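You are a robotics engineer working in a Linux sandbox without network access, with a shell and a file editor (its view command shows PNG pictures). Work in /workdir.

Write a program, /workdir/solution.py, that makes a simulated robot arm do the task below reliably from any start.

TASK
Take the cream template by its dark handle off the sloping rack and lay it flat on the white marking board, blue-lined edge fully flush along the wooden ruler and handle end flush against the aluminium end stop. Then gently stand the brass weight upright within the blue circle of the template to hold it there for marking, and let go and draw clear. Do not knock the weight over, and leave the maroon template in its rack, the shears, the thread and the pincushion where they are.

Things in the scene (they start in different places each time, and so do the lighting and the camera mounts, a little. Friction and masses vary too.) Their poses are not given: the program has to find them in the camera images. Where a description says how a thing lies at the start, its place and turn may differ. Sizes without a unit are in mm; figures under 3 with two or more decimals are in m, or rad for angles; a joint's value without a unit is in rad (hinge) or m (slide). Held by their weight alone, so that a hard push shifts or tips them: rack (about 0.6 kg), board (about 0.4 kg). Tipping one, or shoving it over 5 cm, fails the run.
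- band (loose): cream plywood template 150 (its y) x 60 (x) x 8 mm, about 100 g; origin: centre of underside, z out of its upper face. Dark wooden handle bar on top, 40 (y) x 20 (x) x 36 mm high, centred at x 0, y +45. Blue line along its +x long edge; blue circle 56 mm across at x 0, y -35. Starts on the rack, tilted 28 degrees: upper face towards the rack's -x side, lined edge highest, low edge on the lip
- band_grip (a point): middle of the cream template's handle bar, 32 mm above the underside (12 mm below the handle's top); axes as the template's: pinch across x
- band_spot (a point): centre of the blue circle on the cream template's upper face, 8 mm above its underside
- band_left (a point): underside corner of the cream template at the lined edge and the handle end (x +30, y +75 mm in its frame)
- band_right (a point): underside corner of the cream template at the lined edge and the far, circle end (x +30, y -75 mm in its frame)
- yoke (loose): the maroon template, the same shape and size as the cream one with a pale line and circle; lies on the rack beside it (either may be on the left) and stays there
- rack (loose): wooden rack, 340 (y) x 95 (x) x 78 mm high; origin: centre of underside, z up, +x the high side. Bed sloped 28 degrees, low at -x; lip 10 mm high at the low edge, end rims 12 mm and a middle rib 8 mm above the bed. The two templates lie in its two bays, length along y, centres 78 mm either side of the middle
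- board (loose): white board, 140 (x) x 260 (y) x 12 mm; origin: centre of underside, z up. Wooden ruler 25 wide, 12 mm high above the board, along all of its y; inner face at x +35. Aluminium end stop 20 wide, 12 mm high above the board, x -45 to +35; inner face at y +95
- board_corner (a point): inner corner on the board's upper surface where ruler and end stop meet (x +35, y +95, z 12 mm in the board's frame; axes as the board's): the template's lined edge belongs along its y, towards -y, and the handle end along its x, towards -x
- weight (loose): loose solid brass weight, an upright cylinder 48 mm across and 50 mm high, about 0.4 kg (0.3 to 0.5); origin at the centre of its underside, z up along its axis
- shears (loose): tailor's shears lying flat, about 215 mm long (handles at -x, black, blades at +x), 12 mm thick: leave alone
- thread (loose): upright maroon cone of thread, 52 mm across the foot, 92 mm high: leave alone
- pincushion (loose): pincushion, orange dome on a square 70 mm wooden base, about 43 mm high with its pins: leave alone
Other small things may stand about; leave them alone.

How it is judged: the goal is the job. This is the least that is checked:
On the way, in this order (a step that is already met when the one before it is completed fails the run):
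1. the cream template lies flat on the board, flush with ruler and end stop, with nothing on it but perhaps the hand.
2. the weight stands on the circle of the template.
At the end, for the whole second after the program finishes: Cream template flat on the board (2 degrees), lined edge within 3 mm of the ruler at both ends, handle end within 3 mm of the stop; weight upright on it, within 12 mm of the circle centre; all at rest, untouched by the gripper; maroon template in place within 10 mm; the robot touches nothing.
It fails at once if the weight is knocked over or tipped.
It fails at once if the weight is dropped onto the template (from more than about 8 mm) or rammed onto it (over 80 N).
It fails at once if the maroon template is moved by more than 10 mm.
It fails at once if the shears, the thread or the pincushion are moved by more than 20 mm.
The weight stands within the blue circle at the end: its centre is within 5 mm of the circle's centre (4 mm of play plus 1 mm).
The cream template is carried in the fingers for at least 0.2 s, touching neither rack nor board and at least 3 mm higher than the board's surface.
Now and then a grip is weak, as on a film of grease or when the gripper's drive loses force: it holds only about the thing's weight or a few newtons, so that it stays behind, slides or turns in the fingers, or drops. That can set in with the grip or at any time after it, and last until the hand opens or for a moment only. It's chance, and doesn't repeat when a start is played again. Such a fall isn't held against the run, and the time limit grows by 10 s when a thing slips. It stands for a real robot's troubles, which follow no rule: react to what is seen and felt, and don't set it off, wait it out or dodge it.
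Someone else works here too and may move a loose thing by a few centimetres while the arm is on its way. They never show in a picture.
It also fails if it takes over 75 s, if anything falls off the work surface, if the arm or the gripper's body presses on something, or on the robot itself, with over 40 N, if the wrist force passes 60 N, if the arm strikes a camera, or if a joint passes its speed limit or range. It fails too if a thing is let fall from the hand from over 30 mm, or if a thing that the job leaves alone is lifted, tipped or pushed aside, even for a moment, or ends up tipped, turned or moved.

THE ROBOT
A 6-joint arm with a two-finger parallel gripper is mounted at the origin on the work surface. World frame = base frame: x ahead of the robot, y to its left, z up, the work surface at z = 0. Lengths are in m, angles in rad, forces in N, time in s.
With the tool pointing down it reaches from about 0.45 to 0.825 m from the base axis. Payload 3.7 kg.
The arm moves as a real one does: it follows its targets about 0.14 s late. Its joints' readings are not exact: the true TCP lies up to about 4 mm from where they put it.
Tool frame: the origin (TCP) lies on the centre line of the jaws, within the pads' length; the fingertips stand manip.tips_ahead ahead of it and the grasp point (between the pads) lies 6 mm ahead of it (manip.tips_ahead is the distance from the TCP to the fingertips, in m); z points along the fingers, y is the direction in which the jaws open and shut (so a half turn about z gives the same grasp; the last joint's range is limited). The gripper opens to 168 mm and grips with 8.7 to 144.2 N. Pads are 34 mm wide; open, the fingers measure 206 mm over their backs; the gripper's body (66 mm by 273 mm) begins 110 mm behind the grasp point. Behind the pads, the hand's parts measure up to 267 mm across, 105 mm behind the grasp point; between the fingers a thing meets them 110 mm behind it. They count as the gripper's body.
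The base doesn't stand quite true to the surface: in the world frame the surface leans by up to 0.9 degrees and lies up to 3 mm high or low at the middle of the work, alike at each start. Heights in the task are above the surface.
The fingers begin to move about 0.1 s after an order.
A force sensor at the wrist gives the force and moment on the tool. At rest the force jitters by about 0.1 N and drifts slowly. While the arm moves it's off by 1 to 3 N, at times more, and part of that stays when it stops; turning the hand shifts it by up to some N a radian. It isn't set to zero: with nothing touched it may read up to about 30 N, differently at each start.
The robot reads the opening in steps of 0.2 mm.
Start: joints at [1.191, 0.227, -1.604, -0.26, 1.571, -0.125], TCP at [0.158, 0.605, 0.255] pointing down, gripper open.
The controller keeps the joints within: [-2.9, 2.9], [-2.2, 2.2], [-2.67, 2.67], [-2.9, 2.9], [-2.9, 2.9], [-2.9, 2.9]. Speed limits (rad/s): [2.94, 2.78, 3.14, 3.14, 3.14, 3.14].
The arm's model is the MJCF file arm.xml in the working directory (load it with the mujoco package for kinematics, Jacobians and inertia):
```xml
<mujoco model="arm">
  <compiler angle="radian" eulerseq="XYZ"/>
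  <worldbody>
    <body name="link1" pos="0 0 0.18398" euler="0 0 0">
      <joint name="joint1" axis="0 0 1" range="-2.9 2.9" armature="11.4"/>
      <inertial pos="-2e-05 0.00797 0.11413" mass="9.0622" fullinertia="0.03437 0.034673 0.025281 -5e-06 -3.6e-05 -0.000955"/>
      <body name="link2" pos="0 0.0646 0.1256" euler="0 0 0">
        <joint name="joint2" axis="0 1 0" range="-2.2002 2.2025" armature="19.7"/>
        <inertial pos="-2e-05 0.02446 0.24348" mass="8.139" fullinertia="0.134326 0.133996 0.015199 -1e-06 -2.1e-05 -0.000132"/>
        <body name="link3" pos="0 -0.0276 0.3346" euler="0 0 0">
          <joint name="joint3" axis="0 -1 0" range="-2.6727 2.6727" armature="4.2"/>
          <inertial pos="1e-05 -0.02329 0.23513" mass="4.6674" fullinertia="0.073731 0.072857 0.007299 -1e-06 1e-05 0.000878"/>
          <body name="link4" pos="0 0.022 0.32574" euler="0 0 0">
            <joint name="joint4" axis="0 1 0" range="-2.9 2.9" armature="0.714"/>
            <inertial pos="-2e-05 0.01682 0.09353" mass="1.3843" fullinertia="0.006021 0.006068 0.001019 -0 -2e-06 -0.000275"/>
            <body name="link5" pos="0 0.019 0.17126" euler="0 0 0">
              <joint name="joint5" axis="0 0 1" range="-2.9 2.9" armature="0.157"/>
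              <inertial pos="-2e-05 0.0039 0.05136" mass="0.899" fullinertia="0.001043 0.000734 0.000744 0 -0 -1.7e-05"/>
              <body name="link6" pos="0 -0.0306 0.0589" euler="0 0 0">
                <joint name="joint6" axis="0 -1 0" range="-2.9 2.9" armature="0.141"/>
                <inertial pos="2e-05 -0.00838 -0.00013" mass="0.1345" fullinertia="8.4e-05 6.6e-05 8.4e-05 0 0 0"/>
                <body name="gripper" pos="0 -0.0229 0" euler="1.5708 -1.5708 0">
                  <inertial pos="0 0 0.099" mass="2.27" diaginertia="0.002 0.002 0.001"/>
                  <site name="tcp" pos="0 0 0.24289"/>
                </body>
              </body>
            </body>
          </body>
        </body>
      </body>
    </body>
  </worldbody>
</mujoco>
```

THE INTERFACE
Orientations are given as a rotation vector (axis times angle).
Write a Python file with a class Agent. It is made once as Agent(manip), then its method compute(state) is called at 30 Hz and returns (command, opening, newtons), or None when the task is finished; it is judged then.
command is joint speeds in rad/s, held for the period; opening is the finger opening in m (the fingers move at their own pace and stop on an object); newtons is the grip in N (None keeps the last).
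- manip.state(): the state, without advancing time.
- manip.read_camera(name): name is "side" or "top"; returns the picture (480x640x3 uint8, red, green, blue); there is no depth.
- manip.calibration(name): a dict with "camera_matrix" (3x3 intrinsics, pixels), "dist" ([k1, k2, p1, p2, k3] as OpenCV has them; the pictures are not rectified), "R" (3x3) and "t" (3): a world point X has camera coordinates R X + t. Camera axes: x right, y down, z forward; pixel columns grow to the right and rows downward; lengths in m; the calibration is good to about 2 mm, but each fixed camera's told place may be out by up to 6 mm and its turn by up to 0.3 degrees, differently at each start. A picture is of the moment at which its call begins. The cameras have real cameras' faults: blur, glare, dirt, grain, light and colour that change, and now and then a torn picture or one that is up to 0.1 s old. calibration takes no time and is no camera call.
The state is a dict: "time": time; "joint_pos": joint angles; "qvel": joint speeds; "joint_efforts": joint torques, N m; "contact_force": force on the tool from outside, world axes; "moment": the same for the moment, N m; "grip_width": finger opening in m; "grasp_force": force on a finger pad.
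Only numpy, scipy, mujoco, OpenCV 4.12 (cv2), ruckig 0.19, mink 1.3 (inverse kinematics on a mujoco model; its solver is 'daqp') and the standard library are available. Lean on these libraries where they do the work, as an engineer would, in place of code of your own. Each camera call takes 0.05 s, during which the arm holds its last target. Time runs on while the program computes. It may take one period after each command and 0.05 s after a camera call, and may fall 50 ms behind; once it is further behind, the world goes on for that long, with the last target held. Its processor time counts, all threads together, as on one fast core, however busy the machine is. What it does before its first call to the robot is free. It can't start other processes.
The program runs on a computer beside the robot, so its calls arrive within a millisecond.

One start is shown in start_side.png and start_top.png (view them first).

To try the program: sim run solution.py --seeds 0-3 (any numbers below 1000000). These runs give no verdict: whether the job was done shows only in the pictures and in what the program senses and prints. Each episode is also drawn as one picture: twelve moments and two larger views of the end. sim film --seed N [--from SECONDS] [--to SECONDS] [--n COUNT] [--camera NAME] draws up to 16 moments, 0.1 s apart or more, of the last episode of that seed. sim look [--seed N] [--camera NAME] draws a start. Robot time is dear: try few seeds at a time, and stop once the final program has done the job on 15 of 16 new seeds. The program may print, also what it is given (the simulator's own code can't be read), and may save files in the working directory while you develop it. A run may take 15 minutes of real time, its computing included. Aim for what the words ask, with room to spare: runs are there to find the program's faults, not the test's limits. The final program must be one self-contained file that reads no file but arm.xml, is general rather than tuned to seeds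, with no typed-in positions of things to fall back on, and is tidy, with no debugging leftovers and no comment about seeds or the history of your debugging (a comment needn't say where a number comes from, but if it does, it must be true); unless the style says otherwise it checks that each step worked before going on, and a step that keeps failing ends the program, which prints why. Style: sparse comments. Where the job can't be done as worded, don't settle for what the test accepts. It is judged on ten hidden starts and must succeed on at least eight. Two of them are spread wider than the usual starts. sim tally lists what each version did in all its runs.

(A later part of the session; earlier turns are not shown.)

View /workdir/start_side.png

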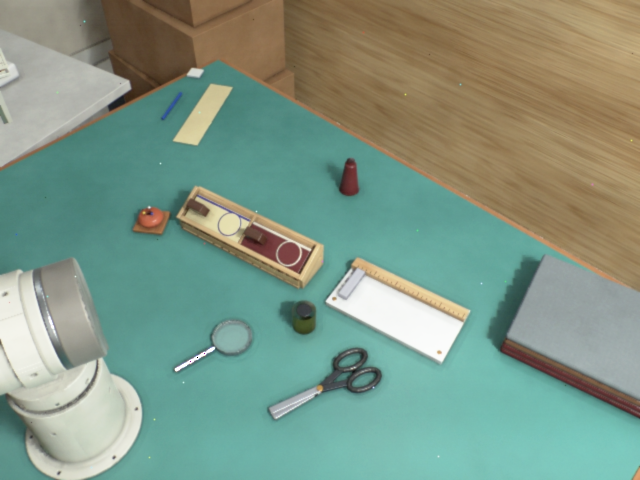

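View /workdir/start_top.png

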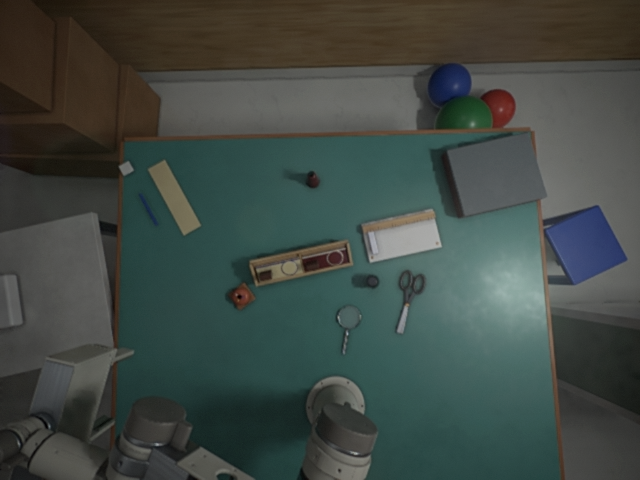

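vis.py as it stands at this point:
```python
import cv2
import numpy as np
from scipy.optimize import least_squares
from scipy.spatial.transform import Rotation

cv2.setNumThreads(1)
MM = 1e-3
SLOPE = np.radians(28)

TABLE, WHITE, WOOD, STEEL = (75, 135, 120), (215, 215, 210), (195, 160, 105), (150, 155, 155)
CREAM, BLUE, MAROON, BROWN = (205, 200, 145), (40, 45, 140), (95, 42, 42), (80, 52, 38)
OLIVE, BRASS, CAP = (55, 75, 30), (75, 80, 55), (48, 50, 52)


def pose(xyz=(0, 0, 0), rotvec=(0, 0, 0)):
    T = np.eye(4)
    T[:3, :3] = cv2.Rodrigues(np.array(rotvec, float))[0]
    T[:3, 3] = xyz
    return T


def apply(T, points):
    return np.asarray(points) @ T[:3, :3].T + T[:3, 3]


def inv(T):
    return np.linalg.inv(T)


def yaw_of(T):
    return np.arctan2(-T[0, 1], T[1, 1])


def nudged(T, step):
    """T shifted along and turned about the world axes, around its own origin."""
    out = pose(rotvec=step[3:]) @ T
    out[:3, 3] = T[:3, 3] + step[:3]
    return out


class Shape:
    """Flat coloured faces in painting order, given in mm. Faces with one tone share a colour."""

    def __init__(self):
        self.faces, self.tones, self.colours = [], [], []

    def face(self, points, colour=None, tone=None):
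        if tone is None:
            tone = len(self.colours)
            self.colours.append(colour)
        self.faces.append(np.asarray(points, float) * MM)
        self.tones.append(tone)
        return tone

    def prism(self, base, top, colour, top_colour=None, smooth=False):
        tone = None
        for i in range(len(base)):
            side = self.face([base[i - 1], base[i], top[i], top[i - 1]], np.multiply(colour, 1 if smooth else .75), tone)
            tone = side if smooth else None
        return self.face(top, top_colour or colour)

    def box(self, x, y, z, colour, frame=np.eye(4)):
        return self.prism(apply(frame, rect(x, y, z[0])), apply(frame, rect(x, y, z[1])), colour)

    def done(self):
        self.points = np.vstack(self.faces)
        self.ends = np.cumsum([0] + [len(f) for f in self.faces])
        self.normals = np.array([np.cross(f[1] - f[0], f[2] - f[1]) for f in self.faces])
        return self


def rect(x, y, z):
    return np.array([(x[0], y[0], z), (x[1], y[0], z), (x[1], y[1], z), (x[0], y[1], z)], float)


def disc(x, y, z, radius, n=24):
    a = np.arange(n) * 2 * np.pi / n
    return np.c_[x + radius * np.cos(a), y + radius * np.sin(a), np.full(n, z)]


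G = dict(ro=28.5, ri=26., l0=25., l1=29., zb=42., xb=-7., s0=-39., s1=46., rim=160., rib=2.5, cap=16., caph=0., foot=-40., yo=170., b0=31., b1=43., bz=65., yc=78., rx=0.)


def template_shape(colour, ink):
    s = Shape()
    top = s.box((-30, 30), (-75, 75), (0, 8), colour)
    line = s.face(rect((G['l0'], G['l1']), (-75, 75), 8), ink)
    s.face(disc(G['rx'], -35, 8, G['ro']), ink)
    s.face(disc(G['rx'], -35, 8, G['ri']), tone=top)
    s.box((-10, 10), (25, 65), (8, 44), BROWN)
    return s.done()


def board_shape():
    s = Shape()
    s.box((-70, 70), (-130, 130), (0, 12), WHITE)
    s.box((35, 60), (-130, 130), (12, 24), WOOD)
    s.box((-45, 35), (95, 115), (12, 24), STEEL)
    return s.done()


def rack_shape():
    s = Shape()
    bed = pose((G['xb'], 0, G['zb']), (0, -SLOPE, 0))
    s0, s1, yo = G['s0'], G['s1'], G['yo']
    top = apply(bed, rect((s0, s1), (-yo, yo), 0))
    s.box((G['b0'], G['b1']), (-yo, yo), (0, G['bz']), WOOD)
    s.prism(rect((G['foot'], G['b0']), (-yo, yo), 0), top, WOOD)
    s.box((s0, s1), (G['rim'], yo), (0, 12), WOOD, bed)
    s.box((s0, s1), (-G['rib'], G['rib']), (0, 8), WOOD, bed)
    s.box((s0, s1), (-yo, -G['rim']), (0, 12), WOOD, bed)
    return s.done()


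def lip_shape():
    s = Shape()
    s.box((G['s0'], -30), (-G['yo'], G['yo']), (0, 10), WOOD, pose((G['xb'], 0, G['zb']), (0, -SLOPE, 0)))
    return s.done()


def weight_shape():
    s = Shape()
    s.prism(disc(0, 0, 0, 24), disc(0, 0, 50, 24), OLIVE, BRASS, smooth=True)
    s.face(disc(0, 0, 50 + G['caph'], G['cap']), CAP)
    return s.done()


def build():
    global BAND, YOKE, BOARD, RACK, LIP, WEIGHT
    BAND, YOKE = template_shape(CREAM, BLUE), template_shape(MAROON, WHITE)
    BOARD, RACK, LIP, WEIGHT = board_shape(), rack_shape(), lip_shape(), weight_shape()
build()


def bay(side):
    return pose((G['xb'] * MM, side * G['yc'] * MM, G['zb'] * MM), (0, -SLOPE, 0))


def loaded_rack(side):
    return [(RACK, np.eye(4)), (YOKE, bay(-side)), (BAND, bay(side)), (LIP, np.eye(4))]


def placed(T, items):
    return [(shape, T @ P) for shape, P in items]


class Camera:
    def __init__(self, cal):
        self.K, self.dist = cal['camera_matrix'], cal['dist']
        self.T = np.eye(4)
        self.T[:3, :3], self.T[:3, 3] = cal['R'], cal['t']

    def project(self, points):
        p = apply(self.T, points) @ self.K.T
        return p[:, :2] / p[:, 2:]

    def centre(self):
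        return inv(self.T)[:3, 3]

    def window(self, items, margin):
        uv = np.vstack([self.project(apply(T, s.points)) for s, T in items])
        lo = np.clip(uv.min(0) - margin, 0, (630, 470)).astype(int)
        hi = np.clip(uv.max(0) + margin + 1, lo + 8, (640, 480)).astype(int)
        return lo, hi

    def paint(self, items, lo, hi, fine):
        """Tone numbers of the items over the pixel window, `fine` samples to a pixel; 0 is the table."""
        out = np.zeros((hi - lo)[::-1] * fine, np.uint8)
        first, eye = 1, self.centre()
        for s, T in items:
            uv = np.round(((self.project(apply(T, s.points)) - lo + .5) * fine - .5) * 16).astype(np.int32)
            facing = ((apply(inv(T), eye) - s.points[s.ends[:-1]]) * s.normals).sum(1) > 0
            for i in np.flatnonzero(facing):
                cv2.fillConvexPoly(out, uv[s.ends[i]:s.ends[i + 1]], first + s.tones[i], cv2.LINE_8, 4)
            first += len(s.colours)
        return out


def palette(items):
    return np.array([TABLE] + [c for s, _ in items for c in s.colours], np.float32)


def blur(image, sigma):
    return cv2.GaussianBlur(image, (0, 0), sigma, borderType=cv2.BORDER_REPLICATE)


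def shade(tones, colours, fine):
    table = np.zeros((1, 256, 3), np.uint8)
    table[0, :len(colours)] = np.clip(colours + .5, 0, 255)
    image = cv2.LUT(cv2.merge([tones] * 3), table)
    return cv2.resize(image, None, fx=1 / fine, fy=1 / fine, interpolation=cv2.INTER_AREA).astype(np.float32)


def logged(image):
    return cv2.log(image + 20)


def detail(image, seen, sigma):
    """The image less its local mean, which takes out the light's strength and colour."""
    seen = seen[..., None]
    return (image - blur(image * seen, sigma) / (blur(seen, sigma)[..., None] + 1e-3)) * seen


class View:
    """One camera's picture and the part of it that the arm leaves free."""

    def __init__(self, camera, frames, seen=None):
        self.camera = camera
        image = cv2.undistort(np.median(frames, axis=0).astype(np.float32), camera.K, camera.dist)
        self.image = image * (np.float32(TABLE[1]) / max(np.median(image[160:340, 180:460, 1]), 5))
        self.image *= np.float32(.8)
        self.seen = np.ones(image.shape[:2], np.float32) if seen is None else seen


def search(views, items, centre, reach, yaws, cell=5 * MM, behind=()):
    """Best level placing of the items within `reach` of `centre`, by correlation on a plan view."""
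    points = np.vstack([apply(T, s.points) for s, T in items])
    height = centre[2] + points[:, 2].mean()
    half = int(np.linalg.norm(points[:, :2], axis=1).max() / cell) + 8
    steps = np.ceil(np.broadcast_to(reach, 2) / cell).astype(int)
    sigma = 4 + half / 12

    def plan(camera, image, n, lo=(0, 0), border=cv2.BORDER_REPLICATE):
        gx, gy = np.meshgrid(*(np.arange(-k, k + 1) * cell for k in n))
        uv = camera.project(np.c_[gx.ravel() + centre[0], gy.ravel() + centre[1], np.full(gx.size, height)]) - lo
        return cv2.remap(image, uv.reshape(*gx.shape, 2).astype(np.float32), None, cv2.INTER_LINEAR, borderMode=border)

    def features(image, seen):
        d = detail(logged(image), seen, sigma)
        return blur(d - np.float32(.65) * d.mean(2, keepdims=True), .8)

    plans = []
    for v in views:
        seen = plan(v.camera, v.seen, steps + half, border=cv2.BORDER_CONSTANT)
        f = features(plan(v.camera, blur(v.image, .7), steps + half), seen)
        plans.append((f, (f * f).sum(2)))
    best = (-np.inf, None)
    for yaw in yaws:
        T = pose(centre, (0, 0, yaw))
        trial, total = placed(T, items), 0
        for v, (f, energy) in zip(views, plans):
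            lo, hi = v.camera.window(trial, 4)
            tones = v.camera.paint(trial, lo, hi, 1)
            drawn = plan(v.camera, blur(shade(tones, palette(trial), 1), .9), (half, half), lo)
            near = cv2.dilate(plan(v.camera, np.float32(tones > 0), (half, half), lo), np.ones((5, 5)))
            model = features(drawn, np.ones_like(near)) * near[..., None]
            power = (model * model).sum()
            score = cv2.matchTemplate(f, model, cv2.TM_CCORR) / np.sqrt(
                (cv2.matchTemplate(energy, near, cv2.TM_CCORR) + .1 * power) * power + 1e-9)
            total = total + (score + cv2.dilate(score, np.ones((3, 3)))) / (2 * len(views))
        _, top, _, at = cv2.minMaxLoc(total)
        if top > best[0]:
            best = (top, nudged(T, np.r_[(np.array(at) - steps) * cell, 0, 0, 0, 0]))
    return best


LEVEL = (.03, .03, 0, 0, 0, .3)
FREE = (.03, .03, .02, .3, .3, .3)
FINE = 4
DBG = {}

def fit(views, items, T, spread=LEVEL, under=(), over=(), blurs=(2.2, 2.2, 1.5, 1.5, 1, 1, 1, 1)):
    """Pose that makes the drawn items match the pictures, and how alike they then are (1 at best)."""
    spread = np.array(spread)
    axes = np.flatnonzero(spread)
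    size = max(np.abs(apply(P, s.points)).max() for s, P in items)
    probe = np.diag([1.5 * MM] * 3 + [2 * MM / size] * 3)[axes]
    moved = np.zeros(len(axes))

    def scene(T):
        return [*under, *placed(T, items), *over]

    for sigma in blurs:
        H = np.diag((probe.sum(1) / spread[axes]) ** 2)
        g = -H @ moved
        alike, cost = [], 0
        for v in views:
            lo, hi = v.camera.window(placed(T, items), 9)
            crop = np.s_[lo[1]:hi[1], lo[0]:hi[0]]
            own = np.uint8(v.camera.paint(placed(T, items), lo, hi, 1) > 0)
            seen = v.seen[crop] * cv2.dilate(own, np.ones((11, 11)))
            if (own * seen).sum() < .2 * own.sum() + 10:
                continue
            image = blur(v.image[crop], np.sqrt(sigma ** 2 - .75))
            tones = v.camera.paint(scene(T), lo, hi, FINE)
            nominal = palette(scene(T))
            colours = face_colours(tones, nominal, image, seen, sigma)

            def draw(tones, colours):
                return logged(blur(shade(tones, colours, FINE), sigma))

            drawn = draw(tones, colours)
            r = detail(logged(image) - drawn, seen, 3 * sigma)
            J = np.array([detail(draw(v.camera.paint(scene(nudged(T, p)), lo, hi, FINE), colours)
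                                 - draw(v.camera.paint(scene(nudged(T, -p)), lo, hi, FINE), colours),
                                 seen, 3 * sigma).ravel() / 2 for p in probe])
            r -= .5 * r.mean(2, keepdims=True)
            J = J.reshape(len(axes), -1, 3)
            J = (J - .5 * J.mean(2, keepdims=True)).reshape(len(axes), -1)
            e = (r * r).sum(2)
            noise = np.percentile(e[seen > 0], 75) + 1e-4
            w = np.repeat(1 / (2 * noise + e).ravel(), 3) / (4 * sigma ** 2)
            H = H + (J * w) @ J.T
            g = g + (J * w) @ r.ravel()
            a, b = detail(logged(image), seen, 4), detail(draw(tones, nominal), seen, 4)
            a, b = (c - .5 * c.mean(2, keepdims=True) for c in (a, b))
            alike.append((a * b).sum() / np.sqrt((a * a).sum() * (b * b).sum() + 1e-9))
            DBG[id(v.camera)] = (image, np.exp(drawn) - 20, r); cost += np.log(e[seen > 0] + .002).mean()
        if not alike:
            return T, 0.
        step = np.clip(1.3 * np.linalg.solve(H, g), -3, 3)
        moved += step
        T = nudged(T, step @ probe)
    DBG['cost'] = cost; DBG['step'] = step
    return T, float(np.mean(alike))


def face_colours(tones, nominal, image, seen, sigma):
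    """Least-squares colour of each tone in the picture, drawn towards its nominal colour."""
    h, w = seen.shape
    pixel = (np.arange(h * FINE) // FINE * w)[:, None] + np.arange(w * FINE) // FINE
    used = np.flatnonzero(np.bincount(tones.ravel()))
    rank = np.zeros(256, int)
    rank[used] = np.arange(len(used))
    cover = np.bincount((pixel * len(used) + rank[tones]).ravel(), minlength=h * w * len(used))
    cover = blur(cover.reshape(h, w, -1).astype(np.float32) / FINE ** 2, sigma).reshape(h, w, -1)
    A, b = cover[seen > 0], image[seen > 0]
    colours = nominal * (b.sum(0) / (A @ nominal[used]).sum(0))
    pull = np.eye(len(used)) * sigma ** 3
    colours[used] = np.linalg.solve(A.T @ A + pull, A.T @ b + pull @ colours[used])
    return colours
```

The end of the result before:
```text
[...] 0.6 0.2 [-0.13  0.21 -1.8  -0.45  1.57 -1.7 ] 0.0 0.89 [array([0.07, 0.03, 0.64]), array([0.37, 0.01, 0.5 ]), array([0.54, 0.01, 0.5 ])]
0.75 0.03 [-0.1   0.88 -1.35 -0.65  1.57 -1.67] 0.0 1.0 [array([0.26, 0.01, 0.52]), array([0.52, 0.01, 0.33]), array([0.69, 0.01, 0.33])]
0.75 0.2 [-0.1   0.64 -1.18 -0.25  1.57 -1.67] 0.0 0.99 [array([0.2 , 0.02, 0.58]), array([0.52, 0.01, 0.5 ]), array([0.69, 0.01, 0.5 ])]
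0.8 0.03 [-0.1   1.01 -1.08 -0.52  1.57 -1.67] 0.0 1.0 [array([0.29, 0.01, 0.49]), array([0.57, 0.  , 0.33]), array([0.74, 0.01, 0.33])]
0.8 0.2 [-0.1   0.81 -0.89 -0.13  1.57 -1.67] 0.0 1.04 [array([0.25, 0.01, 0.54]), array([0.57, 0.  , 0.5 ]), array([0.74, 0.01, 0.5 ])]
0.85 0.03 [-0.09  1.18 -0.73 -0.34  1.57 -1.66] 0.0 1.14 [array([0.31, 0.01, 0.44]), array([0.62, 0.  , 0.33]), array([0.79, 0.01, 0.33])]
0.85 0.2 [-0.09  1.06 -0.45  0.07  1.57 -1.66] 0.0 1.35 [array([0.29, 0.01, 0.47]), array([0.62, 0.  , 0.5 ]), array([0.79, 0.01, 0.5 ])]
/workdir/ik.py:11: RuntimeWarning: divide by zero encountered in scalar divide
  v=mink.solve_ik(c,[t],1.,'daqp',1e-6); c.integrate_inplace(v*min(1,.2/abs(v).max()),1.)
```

```bash
cd /workdir; cat > solution.py <<'E'
"""Lay the cream template in the board's corner and stand the brass weight on its circle.

Things are found by drawing simple models of them and matching the drawings to the pictures.
Poses are 4x4 matrices in the frame of the work surface.
"""
from collections import deque

import cv2
import mink
import mujoco
import numpy as np
import ruckig
from scipy.optimize import least_squares
from scipy.spatial.transform import Rotation

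cv2.setNumThreads(1)

MM = 1e-3
DT = 1 / 30
EYE = np.eye(4)
UP = np.array([0., 0., 1.])


class Setback(Exception):
    """A step did not work; the scene has to be looked at afresh."""


# ---------------------------------------------------------------- geometry

def pose(xyz=(0, 0, 0), rotvec=(0, 0, 0)):
    T = np.eye(4)
    T[:3, :3] = cv2.Rodrigues(np.array(rotvec, float))[0]
    T[:3, 3] = xyz
    return T


def apply(T, points):
    return np.asarray(points) @ T[:3, :3].T + T[:3, 3]


def inv(T):
    return np.linalg.inv(T)


def yaw_of(T):
    return np.arctan2(-T[0, 1], T[1, 1])


def tilt_of(T):
    return np.arccos(np.clip(T[2, 2], -1, 1))


def turn_between(A, B):
    return Rotation.from_matrix(B[:3, :3] @ A[:3, :3].T).as_rotvec()


def apart(A, B):
    return np.linalg.norm(A[:3, 3] - B[:3, 3])


def nudged(T, shift=(0, 0, 0), turn=(0, 0, 0)):
    """T shifted along the fixed axes and turned about them, around its own origin."""
    out = pose(rotvec=turn) @ T
    out[:3, 3] = T[:3, 3] + shift
    return out


def at_height(T, z):
    return nudged(T, UP * (z - T[2, 3]))


def between(A, B, s):
    """The pose a share s of the way from A to B, along an arc around the robot's base."""
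    a, b = (complex(*T[:2, 3]) for T in (A, B))
    p = (abs(a) + s * (abs(b) - abs(a))) * np.exp(1j * (np.angle(a) + s * np.angle(b / a)))
    T = nudged(A, s * (B - A)[:3, 3], s * turn_between(A, B))
    T[:2, 3] = p.real, p.imag
    return T


# ---------------------------------------------------------------- models of the things

TABLE, WHITE, WOOD, STEEL = (75, 135, 120), (215, 215, 210), (195, 160, 105), (150, 155, 155)
CREAM, BLUE, MAROON, BROWN = (205, 200, 145), (40, 45, 140), (95, 42, 42), (80, 52, 38)
OLIVE, BRASS, CAP = (55, 75, 30), (75, 80, 55), (48, 50, 52)


def rect(x, y, z):
    return np.array([(x[0], y[0], z), (x[1], y[0], z), (x[1], y[1], z), (x[0], y[1], z)], float)


def disc(y, z, radius):
    a = np.linspace(0, 2 * np.pi, 24, endpoint=False)
    return np.c_[radius * np.cos(a), y + radius * np.sin(a), np.full(len(a), z)]


class Shape:
    """Flat faces, given in mm and in painting order. Faces of one tone share a colour."""

    def __init__(self):
        self.points, self.normals = np.empty((0, 3)), np.empty((0, 3))
        self.ends, self.tones, self.colours = [0], [], []

    def face(self, points, colour=None, tone=None):
        if tone is None:
            tone = len(self.colours)
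            self.colours.append(colour)
        p = np.asarray(points) * MM
        self.points = np.vstack([self.points, p])
        self.normals = np.vstack([self.normals, np.cross(p[1] - p[0], p[2] - p[1])])
        self.ends.append(len(self.points))
        self.tones.append(tone)
        return tone

    def prism(self, base, top, side_colour, top_colour, smooth=False):
        tone = None
        for i in range(len(base)):
            tone = self.face([base[i - 1], base[i], top[i], top[i - 1]], side_colour, tone if smooth else None)
        return self.face(top, top_colour)

    def box(self, x, y, z, colour, frame=EYE):
        base, top = (apply(frame, rect(x, y, h)) for h in z)
        return self.prism(base, top, np.multiply(colour, .75), colour)


def template_shape(colour, ink):
    s = Shape()
    top = s.box((-30, 30), (-75, 75), (0, 8), colour)
    s.face(rect((25, 28.5), (-75, 75), 8), ink)
    s.face(disc(-35, 8, 27.7), ink)
    s.face(disc(-35, 8, 25.7), tone=top)
    s.box((-10, 10), (25, 65), (8, 44), BROWN)
    return s


def board_shape():
    s = Shape()
    s.box((-70, 70), (-130, 130), (0, 12), WHITE)
    s.box((35, 60), (-130, 130), (12, 24), WOOD)
    s.box((-45, 35), (95, 115), (12, 24), STEEL)
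    return s


def weight_shape():
    s = Shape()
    s.prism(disc(0, 0, 24), disc(0, 50, 24), OLIVE, BRASS, smooth=True)
    s.face(disc(0, 50, 16), CAP)
    return s


BED_MM = np.array([-7., 0, 43])
BED_TURN = (0, -np.radians(28), 0)


def rack_shapes():
    body, lip, bed = Shape(), Shape(), pose(BED_MM, BED_TURN)
    body.prism(rect((-46, 42), (-170, 170), 0), apply(bed, rect((-40, 50), (-170, 170), 0)),
               np.multiply(WOOD, .75), WOOD)
    for y, height in ((158.5, 170), 12), ((-3, 3), 8), ((-170, -158.5), 12):
        body.box((-40, 50), y, (0, height), WOOD, bed)
    lip.box((-40, -30), (-170, 170), (0, 10), WOOD, bed)
    return body, lip


BAND, YOKE = template_shape(CREAM, BLUE), template_shape(MAROON, WHITE)
BOARD, WEIGHT = board_shape(), weight_shape()
RACK, LIP = rack_shapes()

BOARD_TOP = 12 * MM
SEAT = pose((5 * MM, 20 * MM, BOARD_TOP))                   # the flush template, in the board's frame
SPOT = pose((0, -35 * MM, 8 * MM))                          # the circle, in the template's frame
HANDLE = pose((0, 45 * MM, 32 * MM))
EDGE_ENDS = np.array([(30, 75, 0), (30, -75, 0)]) * MM
RULER_X, STOP_Y = 35 * MM, 95 * MM


def bay(side):
    return pose((BED_MM + (0, side * 78, 0)) * MM, BED_TURN)


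def rack_items(side, with_band=True):
    return [(RACK, EYE), (YOKE, bay(-side)), *[(BAND, bay(side))] * with_band, (LIP, EYE)]


def placed(T, items):
    return [(shape, T @ P) for shape, P in items]


def corners(items):
    return np.vstack([apply(T, shape.points) for shape, T in items])


def gaps(board, band):
    """The template's distance from the ruler at its two ends, and from the end stop."""
    ends = apply(inv(board) @ band, EDGE_ENDS)
    return np.r_[RULER_X - ends[:, 0], STOP_Y - ends[0, 1]]


# ---------------------------------------------------------------- vision

FINE = 4
LEVEL = (.03, .03, 0, 0, 0, .3)
UPRIGHT = (.03, .03, 0, 0, 0, 0)
FREE = (.03, .03, .02, .3, .3, .3)


class Camera:
    def __init__(self, calibration):
        self.K, self.dist = calibration['camera_matrix'], calibration['dist']
        self.T = np.eye(4)
        self.T[:3, :3], self.T[:3, 3] = calibration['R'], calibration['t']

    def project(self, points, correction=EYE):
        p = apply(correction @ self.T, points) @ self.K.T
        return p[:, :2] / p[:, 2:]

    def window(self, items, margin):
        uv = self.project(corners(items))
        lo = np.clip(uv.min(0) - margin, 0, (630, 470)).astype(int)
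        return lo, np.clip(uv.max(0) + margin + 1, lo + 8, (640, 480)).astype(int)

    def paint(self, items, lo, hi, fine):
        """The items' tone numbers over a pixel window, `fine` samples to a pixel; 0 is the table."""
        out = np.zeros((hi - lo)[::-1] * fine, np.uint8)
        first = 1
        for s, T in items:
            uv = np.round(((self.project(apply(T, s.points)) - lo + .5) * fine - .5) * 16).astype(np.int32)
            facing = ((inv(self.T @ T)[:3, 3] - s.points[s.ends[:-1]]) * s.normals).sum(1) > 0
            for i in np.flatnonzero(facing):
                cv2.fillConvexPoly(out, uv[s.ends[i]:s.ends[i + 1]], first + s.tones[i], cv2.LINE_8, 4)
            first += len(s.colours)
        return out

    def plan_map(self, centre, cell, counts):
        """Pixel of each cell of a level grid around `centre`; rows run along y, columns along x."""
        x, y = np.meshgrid(*(np.arange(-n, n + 1) * cell for n in counts))
        grid = np.dstack([x, y, 0 * x]) + centre
        return self.project(grid.reshape(-1, 3)).reshape(*x.shape, 2).astype(np.float32), grid


class View:
    """One camera's picture, and the part of it that the arm does not hide."""

    def __init__(self, camera, frames, hulls):
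        self.camera = camera
        a, b, c = frames
        median = np.maximum(np.minimum(a, b), np.minimum(np.maximum(a, b), c))
        if np.any(camera.dist):
            median = cv2.undistort(median, camera.K, camera.dist)
        seen = np.ones(median.shape[:2], np.uint8)
        for hull in hulls:
            cv2.fillConvexPoly(seen, cv2.convexHull(camera.project(hull).astype(np.int32)), 0)
        self.seen = np.float32(seen)
        self.image = np.float32(median) * np.float32(.8 * TABLE[1] / max(np.median(median[160:340:4, 180:460:4, 1]), 5))


def palette(items):
    return np.array([TABLE] + [c for shape, _ in items for c in shape.colours], np.float32)


def blur(image, sigma):
    size = 2 * int(2.5 * sigma + .5) + 1
    return cv2.GaussianBlur(image, (size, size), sigma, borderType=cv2.BORDER_REPLICATE)


def shade(tones, colours, fine):
    table = np.zeros((1, 256, 3), np.uint8)
    table[0, :len(colours)] = np.clip(colours + .5, 0, 255)
    image = cv2.LUT(cv2.merge([tones] * 3), table)
    return np.float32(cv2.resize(image, None, fx=1 / fine, fy=1 / fine, interpolation=cv2.INTER_AREA))


def logged(image):
    return cv2.log(image + 20)


def detail_filter(seen, sigma, shadow):
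    """A filter for log pictures that removes the local mean and the share `shadow` of the brightness."""
    seen = cv2.merge([seen] * 3)
    share = 1 / (blur(seen, sigma) + 1e-3)
    mix = np.eye(3) - shadow / 3
    return lambda image: cv2.transform((image - blur(image * seen, sigma) * share) * seen, mix)


def resample(image, uv, border=cv2.BORDER_REPLICATE):
    return cv2.remap(image, uv, None, cv2.INTER_LINEAR, borderMode=border)


def search(views, items, T, reach, turns=(0,), cell=4 * MM):
    """Score and pose of the best match within `reach` of T, sideways, over the given turns about z."""
    points = corners(placed(T, items))
    centre = np.r_[T[:2, 3], points[:, 2].mean()]
    half = int(np.linalg.norm((points - centre)[:, :2], axis=1).max() / cell) + 5
    steps = np.ceil(np.broadcast_to(reach, 2) / cell).astype(int)
    sigma, soften = 2 + half / 8, .6 + cell / .01
    plans = []
    for v in views:
        uv, _ = v.camera.plan_map(centre, cell, steps + half)
        seen = resample(v.seen, uv, cv2.BORDER_CONSTANT)
        inner = np.s_[steps[1]:len(uv) - steps[1], steps[0]:uv.shape[1] - steps[0]]
        if seen.mean() > .3:
            f = detail_filter(seen, sigma, .65)(logged(resample(blur(v.image, soften), uv)))
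            plans.append((v.camera, uv[inner], f, (f * f).sum(2), seen))
    best = (0., T)
    detail = detail_filter(np.ones((2 * half + 1,) * 2, np.float32), sigma, .65)
    for turn in turns if plans else ():
        trial, match, scale = placed(nudged(T, turn=UP * turn), items), 0, 0
        for camera, uv, f, energy, seen in plans:
            lo, hi = camera.window(trial, 8)
            uv, tones = uv - np.float32(lo), camera.paint(trial, lo, hi, 2)
            near = cv2.dilate(resample(np.float32(tones[::2, ::2] > 0), uv), np.ones((5, 5)))
            model = detail(logged(resample(blur(shade(tones, palette(trial), 2), soften + .3), uv))) * near[..., None]
            power = (model * model).sum()
            score = cv2.matchTemplate(f, model, cv2.TM_CCORR) / np.sqrt(
                (cv2.matchTemplate(energy, near, cv2.TM_CCORR) + .1 * power) * power + 1e-9)
            match = match + (score + cv2.dilate(score, np.ones((3, 3)))) / (2 * len(plans))
        _, top, _, at = cv2.minMaxLoc(match)
        if top > best[0]:
            best = (top, nudged(T, np.r_[(at - steps) * cell, 0], UP * turn))
    return best


def face_colours(tones, nominal, image, seen, sigma):
    """Least-squares colour of each tone in the picture, drawn towards its nominal colour."""
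    h, w = seen.shape
    tones = tones[1::2, 1::2]
    pixel = (np.arange(2 * h) // 2 * w)[:, None] + np.arange(2 * w) // 2
    used = np.flatnonzero(np.bincount(tones.ravel()))
    rank = np.zeros(256, int)
    rank[used] = np.arange(len(used))
    cover = np.bincount((pixel * len(used) + rank[tones]).ravel(), minlength=h * w * len(used))
    cover = blur(np.float32(cover.reshape(h, w, -1)) / 4, sigma).reshape(h, w, -1)
    A, b = cover[seen > 0], image[seen > 0]
    colours = nominal * (b.sum(0) / (A @ nominal[used]).sum(0))
    pull = np.eye(len(used)) * sigma ** 3
    colours[used] = np.linalg.solve(A.T @ A + pull, A.T @ b + pull @ colours[used])
    return colours


def fit(views, items, T, spread=LEVEL, under=(), over=(), blurs=(2.2, 1.5, 1.1)):
    """Refine T until the drawn items match the pictures. Returns their likeness (1 at best) and T.

    `spread` is how far each of x, y, z and the three turns may be off; `under` and `over` are
    other things, drawn before and after the items.
    """
    spread = np.array(spread)
    axes = np.flatnonzero(spread)
    size = np.abs(corners(items)).max()
    probes = np.diag([1.5 * MM] * 3 + [2 * MM / size] * 3)[axes]
    prior = np.diag((probes.sum(1) / spread[axes]) ** 2)
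    moved = np.zeros(len(axes))
    for sigma in blurs:
        matchers = [Matcher(v, items, T, under, over, sigma) for v in views]
        matchers = [m for m in matchers if m.visible > .3]
        if not matchers:
            return 0., T
        for m in matchers:
            m.linearise(T, probes)
        for _ in range(4):
            H, g = zip(*(m.normal_equations(T) for m in matchers))
            step = np.clip(1.2 * np.linalg.solve(prior + sum(H), sum(g) - prior @ moved), -3, 3)
            moved += step
            T = nudged(T, *np.split(step @ probes, 2))
            if np.abs(step).max() < .08:
                break
    return np.average([m.likeness(T) for m in matchers], weights=[m.visible for m in matchers]), T


class Matcher:
    """Compares a drawing with the window of one picture that holds it."""

    def __init__(self, view, items, T, under, over, sigma):
        self.camera, self.sigma = view.camera, sigma
        self.scene = lambda T: [*under, *placed(T, items), *over]
        self.lo, self.hi = self.camera.window(placed(T, items), 7)
        crop = np.s_[self.lo[1]:self.hi[1], self.lo[0]:self.hi[0]]
        own = np.float32(self.camera.paint(placed(T, items), self.lo, self.hi, 1) > 0)
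        self.seen = view.seen[crop] * cv2.dilate(own, np.ones((11, 11)))
        self.visible = (own * self.seen).sum() / (own.sum() + 1)
        self.image = blur(view.image[crop], np.sqrt(sigma ** 2 - .7))
        self.detail = detail_filter(self.seen, 2.5 * sigma, .5)

    def tones(self, T):
        return self.camera.paint(self.scene(T), self.lo, self.hi, FINE)

    def draw(self, T, colours):
        return logged(blur(shade(self.tones(T), colours, FINE), self.sigma))

    def linearise(self, T, probes):
        self.colours = face_colours(self.tones(T), palette(self.scene(T)), self.image, self.seen, self.sigma)
        drawn = [[self.draw(nudged(T, *np.split(sign * p, 2)), self.colours) for sign in (1, -1)] for p in probes]
        self.J = np.array([self.detail(a - b).ravel() / 2 for a, b in drawn])

    def normal_equations(self, T):
        r = self.detail(logged(self.image) - self.draw(T, self.colours))
        error = cv2.transform(r * r, np.ones((1, 3)))
        noise = np.percentile(error[self.seen > 0], 75) + 1e-4
        weighted = self.J * np.repeat(1 / (2 * noise + error).ravel(), 3) / (4 * self.sigma ** 2)
        return weighted @ self.J.T, weighted @ r.ravel()

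    def likeness(self, T):
        detail = detail_filter(self.seen, 4, .65)
        a, b = detail(logged(self.image)), detail(self.draw(T, palette(self.scene(T))))
        return (a * b).sum() / np.sqrt((a * a).sum() * (b * b).sum() + 1e-9)


def reconcile(views, things):
    """Correct the cameras so that they agree on the things, and refer them to the work surface.

    `things` holds (items, pose, spread). Returns the surface's pose in the robot's frame and
    the things' poses.
    """
    seen = []
    for i, (items, T, spread) in enumerate(things):
        size = np.abs(corners(items)).max(0) / MM * (spread[5] > 0)
        marks = rect((-size[0], size[0]), (-size[1], size[1]), corners(items)[:, 2].mean() / MM) * MM
        for j, v in enumerate(views):
            likeness, P = fit([v], items, T, spread)
            seen.append((i, j, marks, v.camera.project(apply(P, marks)), 2 * max(likeness, 0)))
    middle = pose(np.mean([T[:3, 3] for _, T, _ in things], 0))

    def unpack(x):
        surface = middle @ pose(UP * x[0] * 2 * MM, np.r_[x[1:3], 0] * np.radians(.4)) @ inv(middle)
        fixes = [pose(c[:3] * 3.5 * MM, c[3:] * np.radians(.15)) @ v.camera.T @ surface @ inv(v.camera.T)
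                 for v, c in zip(views, x[3:15].reshape(2, 6))]
        poses = [nudged(T, np.r_[d[:2], 0] * .05, UP * d[2] * .2) for (_, T, _), d in zip(things, x[15:].reshape(-1, 3))]
        return surface, fixes, poses

    def residuals(x):
        _, fixes, poses = unpack(x)
        return np.concatenate([x] + [w * (views[j].camera.project(apply(poses[i], marks), fixes[j]) - uv).ravel()
                                     for i, j, marks, uv, w in seen])

    surface, fixes, poses = unpack(least_squares(residuals, np.zeros(15 + 3 * len(things)), max_nfev=4).x)
    for v, fix in zip(views, fixes):
        v.camera.T = fix @ v.camera.T
    return surface, poses


def clutter_near(views, centre):
    """Points at fingertip height around `centre` where no camera sees the bare table."""
    taken = True
    for v in views:
        uv, grid = v.camera.plan_map(centre + UP * 20 * MM, 5 * MM, (32, 32))
        colour = resample(blur(v.image, 1), uv)
        green = (colour[..., 1] - colour[..., 0]) / (colour[..., 1] + colour[..., 0] + 10)
        taken = taken & (green < .5 * np.percentile(green, 70))
    return grid[cv2.morphologyEx(np.uint8(taken), cv2.MORPH_OPEN, np.ones((2, 2))) > 0]


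# ---------------------------------------------------------------- the arm

JOINT_LIMITS = np.array([2.9, 2.2, 2.67, 2.9, 2.9, 2.9])
JOINT_SPEED = 1.8
GRASP_AHEAD = 6 * MM
DOWN = np.array([[0, 1, 0, 0], [1, 0, 0, 0], [0, 0, -1, 0], [0, 0, 0, 1.]])     # fingers down, jaws along x
CUBE = np.array([(x, y, z) for x in (-1, 1) for y in (-1, 1) for z in (-1, 1)])


def profile(start, goal, speed, acceleration):
    """Jerk-limited positions from start to goal, one for each control period."""
    n = len(start)
    request, trajectory = ruckig.InputParameter(n), ruckig.Trajectory(n)
    request.current_position, request.target_position = list(start), list(goal)
    request.max_velocity, request.max_acceleration = [speed] * n, [acceleration] * n
    request.max_jerk = [8 * acceleration] * n
    request.synchronization = ruckig.Synchronization.Phase
    ruckig.Ruckig(n).calculate(request, trajectory)
    times = np.minimum(np.arange(DT, trajectory.duration + DT, DT), trajectory.duration)
    return [np.array(trajectory.at_time(t)[0]) for t in times]


class Arm:
    """Motion of the grasp point. The moves are generators that yield one command for each period."""

    def __init__(self, manip):
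        self.config = mink.Configuration(mujoco.MjModel.from_xml_path('arm.xml'))
        self.task = mink.FrameTask('tcp', 'site', position_cost=1., orientation_cost=.3)
        self.limits = [mink.ConfigurationLimit(self.config.model, min_distance_from_limits=.015)]
        self.tips = manip.tips_ahead - GRASP_AHEAD
        self.surface = np.eye(4)
        self.forces = deque(maxlen=30)
        self.sense(manip.state())
        self.q = self.state['joint_pos'].copy()
        self.home = self.q.copy()
        self.opening, self.newtons = self.state['grip_width'], 30.

    def sense(self, state):
        self.state = state
        self.forces.append(state['contact_force'])

    @property
    def width(self):
        return self.state['grip_width']

    def forward(self, q):
        self.config.update(q)
        tcp = self.config.get_transform_frame_to_world('tcp', 'site').as_matrix()
        return inv(self.surface) @ tcp @ pose(UP * GRASP_AHEAD)

    def hand(self):
        return self.forward(self.state['joint_pos'])

    def target(self):
        return self.forward(self.q)

    def inverse(self, T, seed):
        """Joint angles near `seed` that reach T, or None."""
        self.config.update(seed)
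        self.task.set_target(mink.SE3.from_matrix(self.surface @ T @ pose(-UP * GRASP_AHEAD)))
        for _ in range(25):
            if np.abs(self.task.compute_error(self.config)).max() < 3e-5:
                return self.config.q.copy()
            step = mink.solve_ik(self.config, [self.task], 1., 'daqp', 1e-7, limits=self.limits)
            self.config.integrate_inplace(step / max(1, np.abs(step).max() / .4), 1.)
        return None

    def solve(self, T):
        """Joint angles for T in the arm's usual posture, or None."""
        seed = self.home.copy()
        seed[0] = np.arctan2(T[1, 3], T[0, 3])
        turn = seed[5] - yaw_of(T @ inv(self.forward(seed)))
        seed[5] = np.clip((turn + np.pi) % (2 * np.pi) - np.pi, -2.8, 2.8)
        return self.inverse(T, seed)

    def hulls(self):
        """Point sets whose hulls cover the arm, with a margin."""
        hand, half = self.hand(), self.width / 2
        boxes = [((0, side * (half + .011), self.tips - .06), (.021, .015, .064)) for side in (-1, 1)]
        boxes.append(((0, 0, -.18), (.04, .143, .08)))
        joints = apply(inv(self.surface), self.config.data.xpos[1:])
        return ([apply(hand, centre + CUBE * size) for centre, size in boxes]
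                + [np.vstack([a + CUBE * .06, b + CUBE * .06]) for a, b in zip(joints, joints[1:])])

    def step(self, q):
        speed = (q - self.q) / DT
        speed /= max(1, np.abs(speed).max() / (1.2 * JOINT_SPEED))
        self.q = self.q + speed * DT
        yield speed, self.opening, self.newtons

    def wait(self, seconds):
        for _ in range(round(seconds / DT)):
            yield from self.step(self.q)

    def settle(self):
        yield from self.wait(.2)
        for _ in range(15):
            if np.abs(self.state['qvel']).max() < .01:
                return
            yield from self.wait(DT)

    def swing(self, q):
        for point in profile(self.q, q, JOINT_SPEED, 3.5):
            yield from self.step(point)

    def move(self, goal, speed=.25, stop=None):
        """Go to the goal. Returns True if `stop` ended the move early."""
        start = self.target()
        length = max(apart(start, goal), .2 * np.linalg.norm(turn_between(start, goal)))
        if length < 1e-5:
            return False
        for s in profile([0.], [length], speed, min(.8, 6 * speed)):
            if stop and stop():
                return True
            q = self.inverse(between(start, goal, s[0] / length), self.q)
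            if q is None:
                raise Setback('the arm cannot reach there')
            yield from self.step(q)
        return False

    def force(self, samples=4):
        return np.mean(list(self.forces)[-samples:], 0)

    def feel(self, goal, speed, newtons):
        """Go towards the goal until the force against the move rises by `newtons`. True if it did."""
        way = (goal - self.target())[:3, 3]
        way /= np.linalg.norm(way) + 1e-9
        rest = self.force()

        def touching():
            return (rest - self.force(1)) @ way > newtons

        touched = yield from self.move(goal, speed, touching)
        for _ in range(7):
            touched = touched or touching()
            if not touched:
                yield from self.wait(DT)
        if touched:
            yield from self.step(self.state['joint_pos'])
        return touched

    def jaws(self, opening, newtons=None, speed=.08):
        """Move the fingers gradually and wait until they stand still."""
        self.newtons = newtons or self.newtons
        start, widths = self.width, deque(maxlen=4)
        for self.opening in np.linspace(start, opening, 2 + int(abs(opening - start) / (speed * DT)))[1:]:
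            yield from self.wait(DT)
            if self.width - self.opening > 12 * MM and self.state['grasp_force'] > 4:
                break
        self.opening = opening
        for _ in range(30):
            yield from self.wait(DT)
            widths.append(self.width)
            if len(widths) == 4 and np.ptp(widths) < .3 * MM:
                return


E
cat > task1.py <<'E'
# ---------------------------------------------------------------- the job
class Agent:
    def __init__(self, manip):
        self.manip = manip
        self.cameras = {name: Camera(manip.calibration(name)) for name in ('side', 'top')}
        self.arm = Arm(manip)
        self.program = self.run()

    def compute(self, state):
        self.arm.sense(state)
        return next(self.program, None)

    def look(self, *names):
        hulls = self.arm.hulls()
        return [View(self.cameras[n], [self.manip.read_camera(n) for _ in range(3)], hulls) for n in names]

    def say(self,*a):
        print('%.1f'%self.manip.state()['time'],*a)

    def survey(self):
        views = self.look('side', 'top')
        middle, reach = pose((.6, 0, 0)), (.28, .48)
        turns = np.radians(np.arange(-90, 91, 12))
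        _, board = search(views, [(BOARD, EYE)], middle, reach, turns, 12 * MM)
        _, weight = search(views, [(WEIGHT, EYE)], middle, reach, cell=5 * MM)
        (_, rack), self.side = max(((search(views, rack_items(s), middle, reach, turns, 12 * MM), s) for s in (1, -1)), key=lambda r: r[0][0])
        self.say('coarse')
        things=[]
        for items,T in (([(BOARD, EYE)],board),(rack_items(self.side),rack)):
            things.append((items,search(views,items,T,.02,np.radians([-8,-4,0,4,8]),6*MM)[1],LEVEL))
        things.append(([(WEIGHT, EYE)],weight,UPRIGHT))
        self.say('fine')
        self.arm.surface,(self.board,self.rack,self.weight)=reconcile(views,things)
        self.say('rec',self.arm.surface[2],self.board[:2,3],self.rack[:2,3],self.weight[:2,3])
        self.views=views

    def run(self):
        arm=self.arm
        self.survey()
        band=self.rack@bay(self.side)
        rack=placed(self.rack,rack_items(self.side,False))
        a,band2=fit(self.views,[(BAND,EYE)],band,LEVEL,rack[:2],rack[2:]); self.say('band',a,(band2-band)[:3,3]*1e3); band=band2
        G=HANDLE@DOWN
        arm.opening=.06
        yield from arm.swing(arm.solve(band@G@pose(-UP*.08)))
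        yield from arm.settle(); self.say('hover',arm.q-arm.state['joint_pos'])
        V=self.look('side','top')
        s,T=search(V,[(BAND,EYE)],band,.05); a,T=fit(V,[(BAND,EYE)],T,LEVEL,rack[:2],rack[2:]);self.say('band',s,a,(T-band)[:3,3]*1e3)
        yield from arm.move(band@G,.1); yield from arm.settle(); self.look('side','top'); self.say('down')
        yield from arm.jaws(0,30,.04); self.say('closed',arm.width); self.look('side','top')
        yield from arm.move(band@G@pose(-UP*.03),.1); yield from arm.settle(); self.look('side','top'); self.say('lifted')
        land=self.board@SEAT@pose((-.015,-.015,0))
        yield from arm.move(at_height(pose(band[:3,3],UP*yaw_of(band))@G,.14))
        yield from arm.move(at_height(land@G,.14),.4)
        yield from arm.move(nudged(land@G,UP*.015)); yield from arm.settle(); self.look('side','top'); self.say('over')
        t=yield from arm.feel(nudged(land@G,-UP*.012),.01,4); yield from arm.settle(); self.say('touch',t,(arm.hand()-land@G)[:3,3]*1e3)
        yield from arm.move(nudged(arm.hand(),UP*.0015)); yield from arm.settle()
        V=self.look('side','top')
        s,T=search(V[:1],[(BAND,EYE)],nudged(land,UP*.001),.02); a,T=fit(V[:1],[(BAND,EYE)],T,LEVEL,[(BOARD,self.board)])
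        b,B=fit(V[:1],[(BOARD,EYE)],self.board,LEVEL,over=[(BAND,T)]); g=gaps(B,T); self.say('gaps',s,a,b,g*1e3)
        yield from arm.move(nudged(arm.target(),B[:3,0]*(g[:2].max()+.003)),.01); yield from arm.settle(); self.say('ruler'); self.look('side','top')
        yield from arm.move(nudged(arm.target(),B[:3,1]*(g[2]+.003)),.01); yield from arm.settle(); self.say('stop'); self.look('side','top')
        yield from arm.move(nudged(arm.target(),-UP*.001)); yield from arm.settle()
        H=arm.hand()
        yield from arm.jaws(.05); yield from arm.move(nudged(H,UP*.1)); yield from arm.settle()
        V=self.look('side','top')
        a,T=fit(V[:1],[(BAND,EYE)],B@SEAT,LEVEL,[(BOARD,B)]);b,B=fit(V[:1],[(BOARD,EYE)],B,LEVEL,over=[(BAND,T)]); self.say('gaps',a,b,gaps(B,T)*1e3,(inv(T)@H)[:3,3]*1e3)
        W=self.weight@pose((0,0,.03),UP*-1.4)@DOWN; arm.opening=.085
        yield from arm.swing(arm.solve(nudged(W,UP*.1))); yield from arm.settle(); self.look('side','top'); self.say('overw')
        yield from arm.move(W,.12); yield from arm.settle(); self.look('side','top')
        yield from arm.jaws(0,40,.04); self.say('closed',arm.width); self.look('side','top')
        yield from arm.move(nudged(W,UP*.105))
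        P=at_height(nudged(H,-B[:3,1]*.08),.05)
        yield from arm.move(at_height(P,.135),.3); yield from arm.move(nudged(P,UP*.012)); yield from arm.settle(); self.look('side','top'); self.say('overspot')
        t=yield from arm.feel(nudged(arm.target(),B[:3,1]*.044),.01,30); self.say('handle',t)
        yield from arm.move(nudged(arm.target(),-B[:3,1]*.036)); yield from arm.settle(); self.look('side','top')
        t=yield from arm.feel(nudged(arm.target(),-UP*.025),.008,3); yield from arm.settle(); self.say('touch',t,arm.hand()[2,3]); self.look('side','top')
        yield from arm.jaws(.08); yield from arm.move(nudged(arm.target(),UP*.1)); yield from arm.settle(); self.look('side','top')
        yield from arm.swing(arm.home); yield from arm.settle(); self.look('side','top')
E
cat > dbg.py <<'E'

import pickle as _p, os as _o
np.set_printoptions(precision=3,suppress=True,linewidth=200)
_A=Agent
class _M:
    def __init__(s,m,log): s.m=m; s.log=log; s.tips_ahead=m.tips_ahead
    def state(s): return s.m.state()
    def calibration(s,n): return s.m.calibration(n)
    def read_camera(s,n):
        im=s.m.read_camera(n); s.log['frames'].append((n,im)); return im
class Agent(_A):
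    def __init__(s,m):
        s.log=dict(frames=[],looks=[],st=[],cal={n:m.calibration(n) for n in('side','top')})
        super().__init__(_M(m,s.log))
        s.tag='%05d'%(abs(s.log['cal']['side']['t'][0])*1e7%1e5); print('tag',s.tag)
    def look(s,*n):
        V=super().look(*n)
        s.log['looks'].append(dict(t=s.arm.state['time'],frames=s.log['frames'][:],hulls=s.arm.hulls(),hand=s.arm.hand(),width=s.arm.width,cams={k:c.T.copy() for k,c in s.cameras.items()},
            known={k:np.copy(getattr(s,k)) for k in('board','rack','band','weight','side') if getattr(s,k,None) is not None}))
        s.log['frames'].clear(); return V
    def compute(s,st):
        try: r=super().compute(st)
        except Exception:
            import traceback; print(traceback.format_exc()); r=None
        s.log['st'].append((st,s.arm.q.copy(),s.arm.opening,s.arm.surface))
        if r is None or (st['time']>74.3 and not getattr(s,'sv',0)):
            s.sv=1; _p.dump(s.log,open('logs/%s.pkl'%s.tag,'wb'))
        return r
E
mkdir -p logs; cp solution.py base.py; cat base.py task1.py dbg.py > dev.py; time sim run dev.py --seeds 7
```

```text
seed 7: stopped at 44.05 s: the program stopped with an error, or used up its computing time (44.05 s, 1.38 s of it while the program computed)
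  peaks (forces smoothed over 0.04 s; joint_speed as a share of its limit): {'wrist_N': 13.87, 'joint_speed': 0.69}
  printed:
    Traceback (most recent call last):
      File "/workdir/dev.py", line 713, in compute
        s.sv=1; _p.dump(s.log,open('logs/%s.pkl'%s.tag,'wb'))
                ~~~~~~~^^^^^^^^^^^^^^^^^^^^^^^^^^^^^^^^^^^^^^
    OSError: [Errno 27] File too large
    tag 38951
    1.4 coarse
    1.5 fine
    1.6 rec [-0.    -0.002  1.     0.   ] [0.5   0.285] [ 0.569 -0.189] [ 0.441 -0.014]
    1.6 band 0.80267686 [-0.045  0.838  0.   ]
    3.5 hover [-0.002  0.001 -0.002 -0.    -0.    -0.   ]
    3.8 band 0.2554798126220703 0.79798853 [-0.04   0.155  0.   ]
    5.5 down
    6.9 closed 0.019992
    8.4 lifted
    12.3 over
    14.3 touch True [1.343 0.441 0.777]
    15.0 gaps 0.3065057694911957 0.86524266 0.7983389 [14.543 15.959 15.673]
    17.4 ruler
    20.1 stop
    22.9 gaps 0.84571683 0.8410644 [-1.035 -0.86   0.314] [ 3.238 44.713 33.543]
    24.6 overw
    27.7 closed 0.047375999999999995
    31.7 overspot
    36.6 handle False
    39.7 touch True 0.051064430684648235
seed 7 drawn, picture: /workdir/pics/film_13_7.png
1 run

real	4m3.391s
user	0m0.089s
sys	0m0.041s
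```

View /workdir/pics/film_13_7.png

```bash
cd /workdir; ls -l logs; ulimit -a | head -20; df -h .
```

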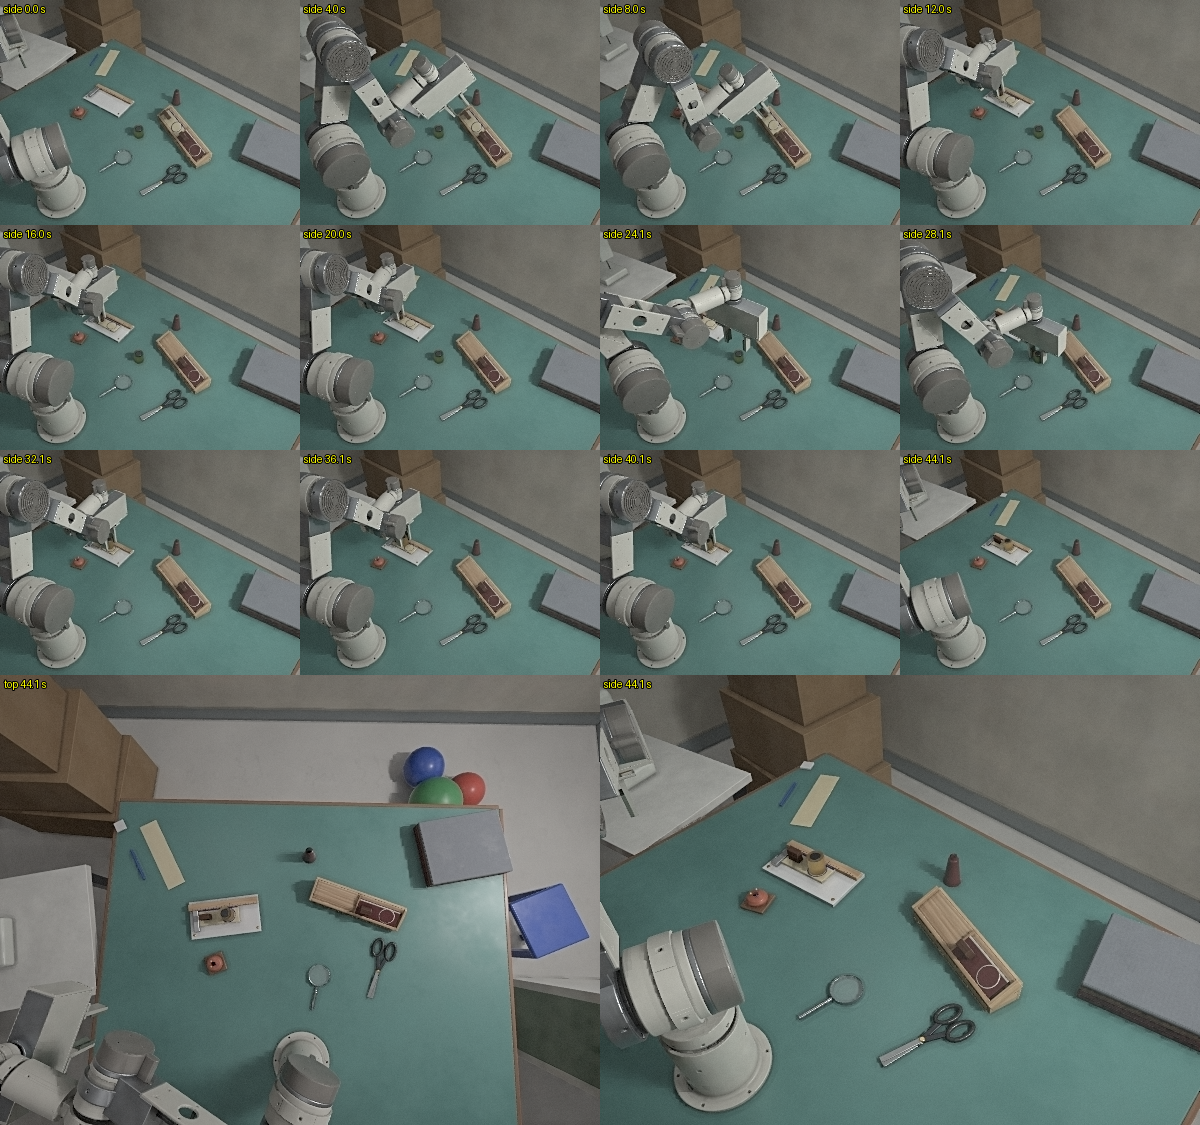

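```text
total 65536
-rw-r--r-- 1 agent agent 67108864 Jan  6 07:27 38951.pkl
real-time non-blocking time  (microseconds, -R) unlimited
core file size              (blocks, -c) 0
data seg size               (kbytes, -d) unlimited
scheduling priority                 (-e) 0
file size                   (blocks, -f) unlimited
pending signals                     (-i) 31967
max locked memory           (kbytes, -l) 8192
max memory size             (kbytes, -m) unlimited
open files                          (-n) 20000
pipe size                (512 bytes, -p) 8
POSIX message queues         (bytes, -q) 819200
real-time priority                  (-r) 0
stack size                  (kbytes, -s) 8192
cpu time                   (seconds, -t) unlimited
max user processes                  (-u) 31967
virtual memory              (kbytes, -v) unlimited
file locks                          (-x) unlimited
Filesystem      Size  Used Avail Use% Mounted on
/dev/vda        252G  1.9G   80G   3% /
```

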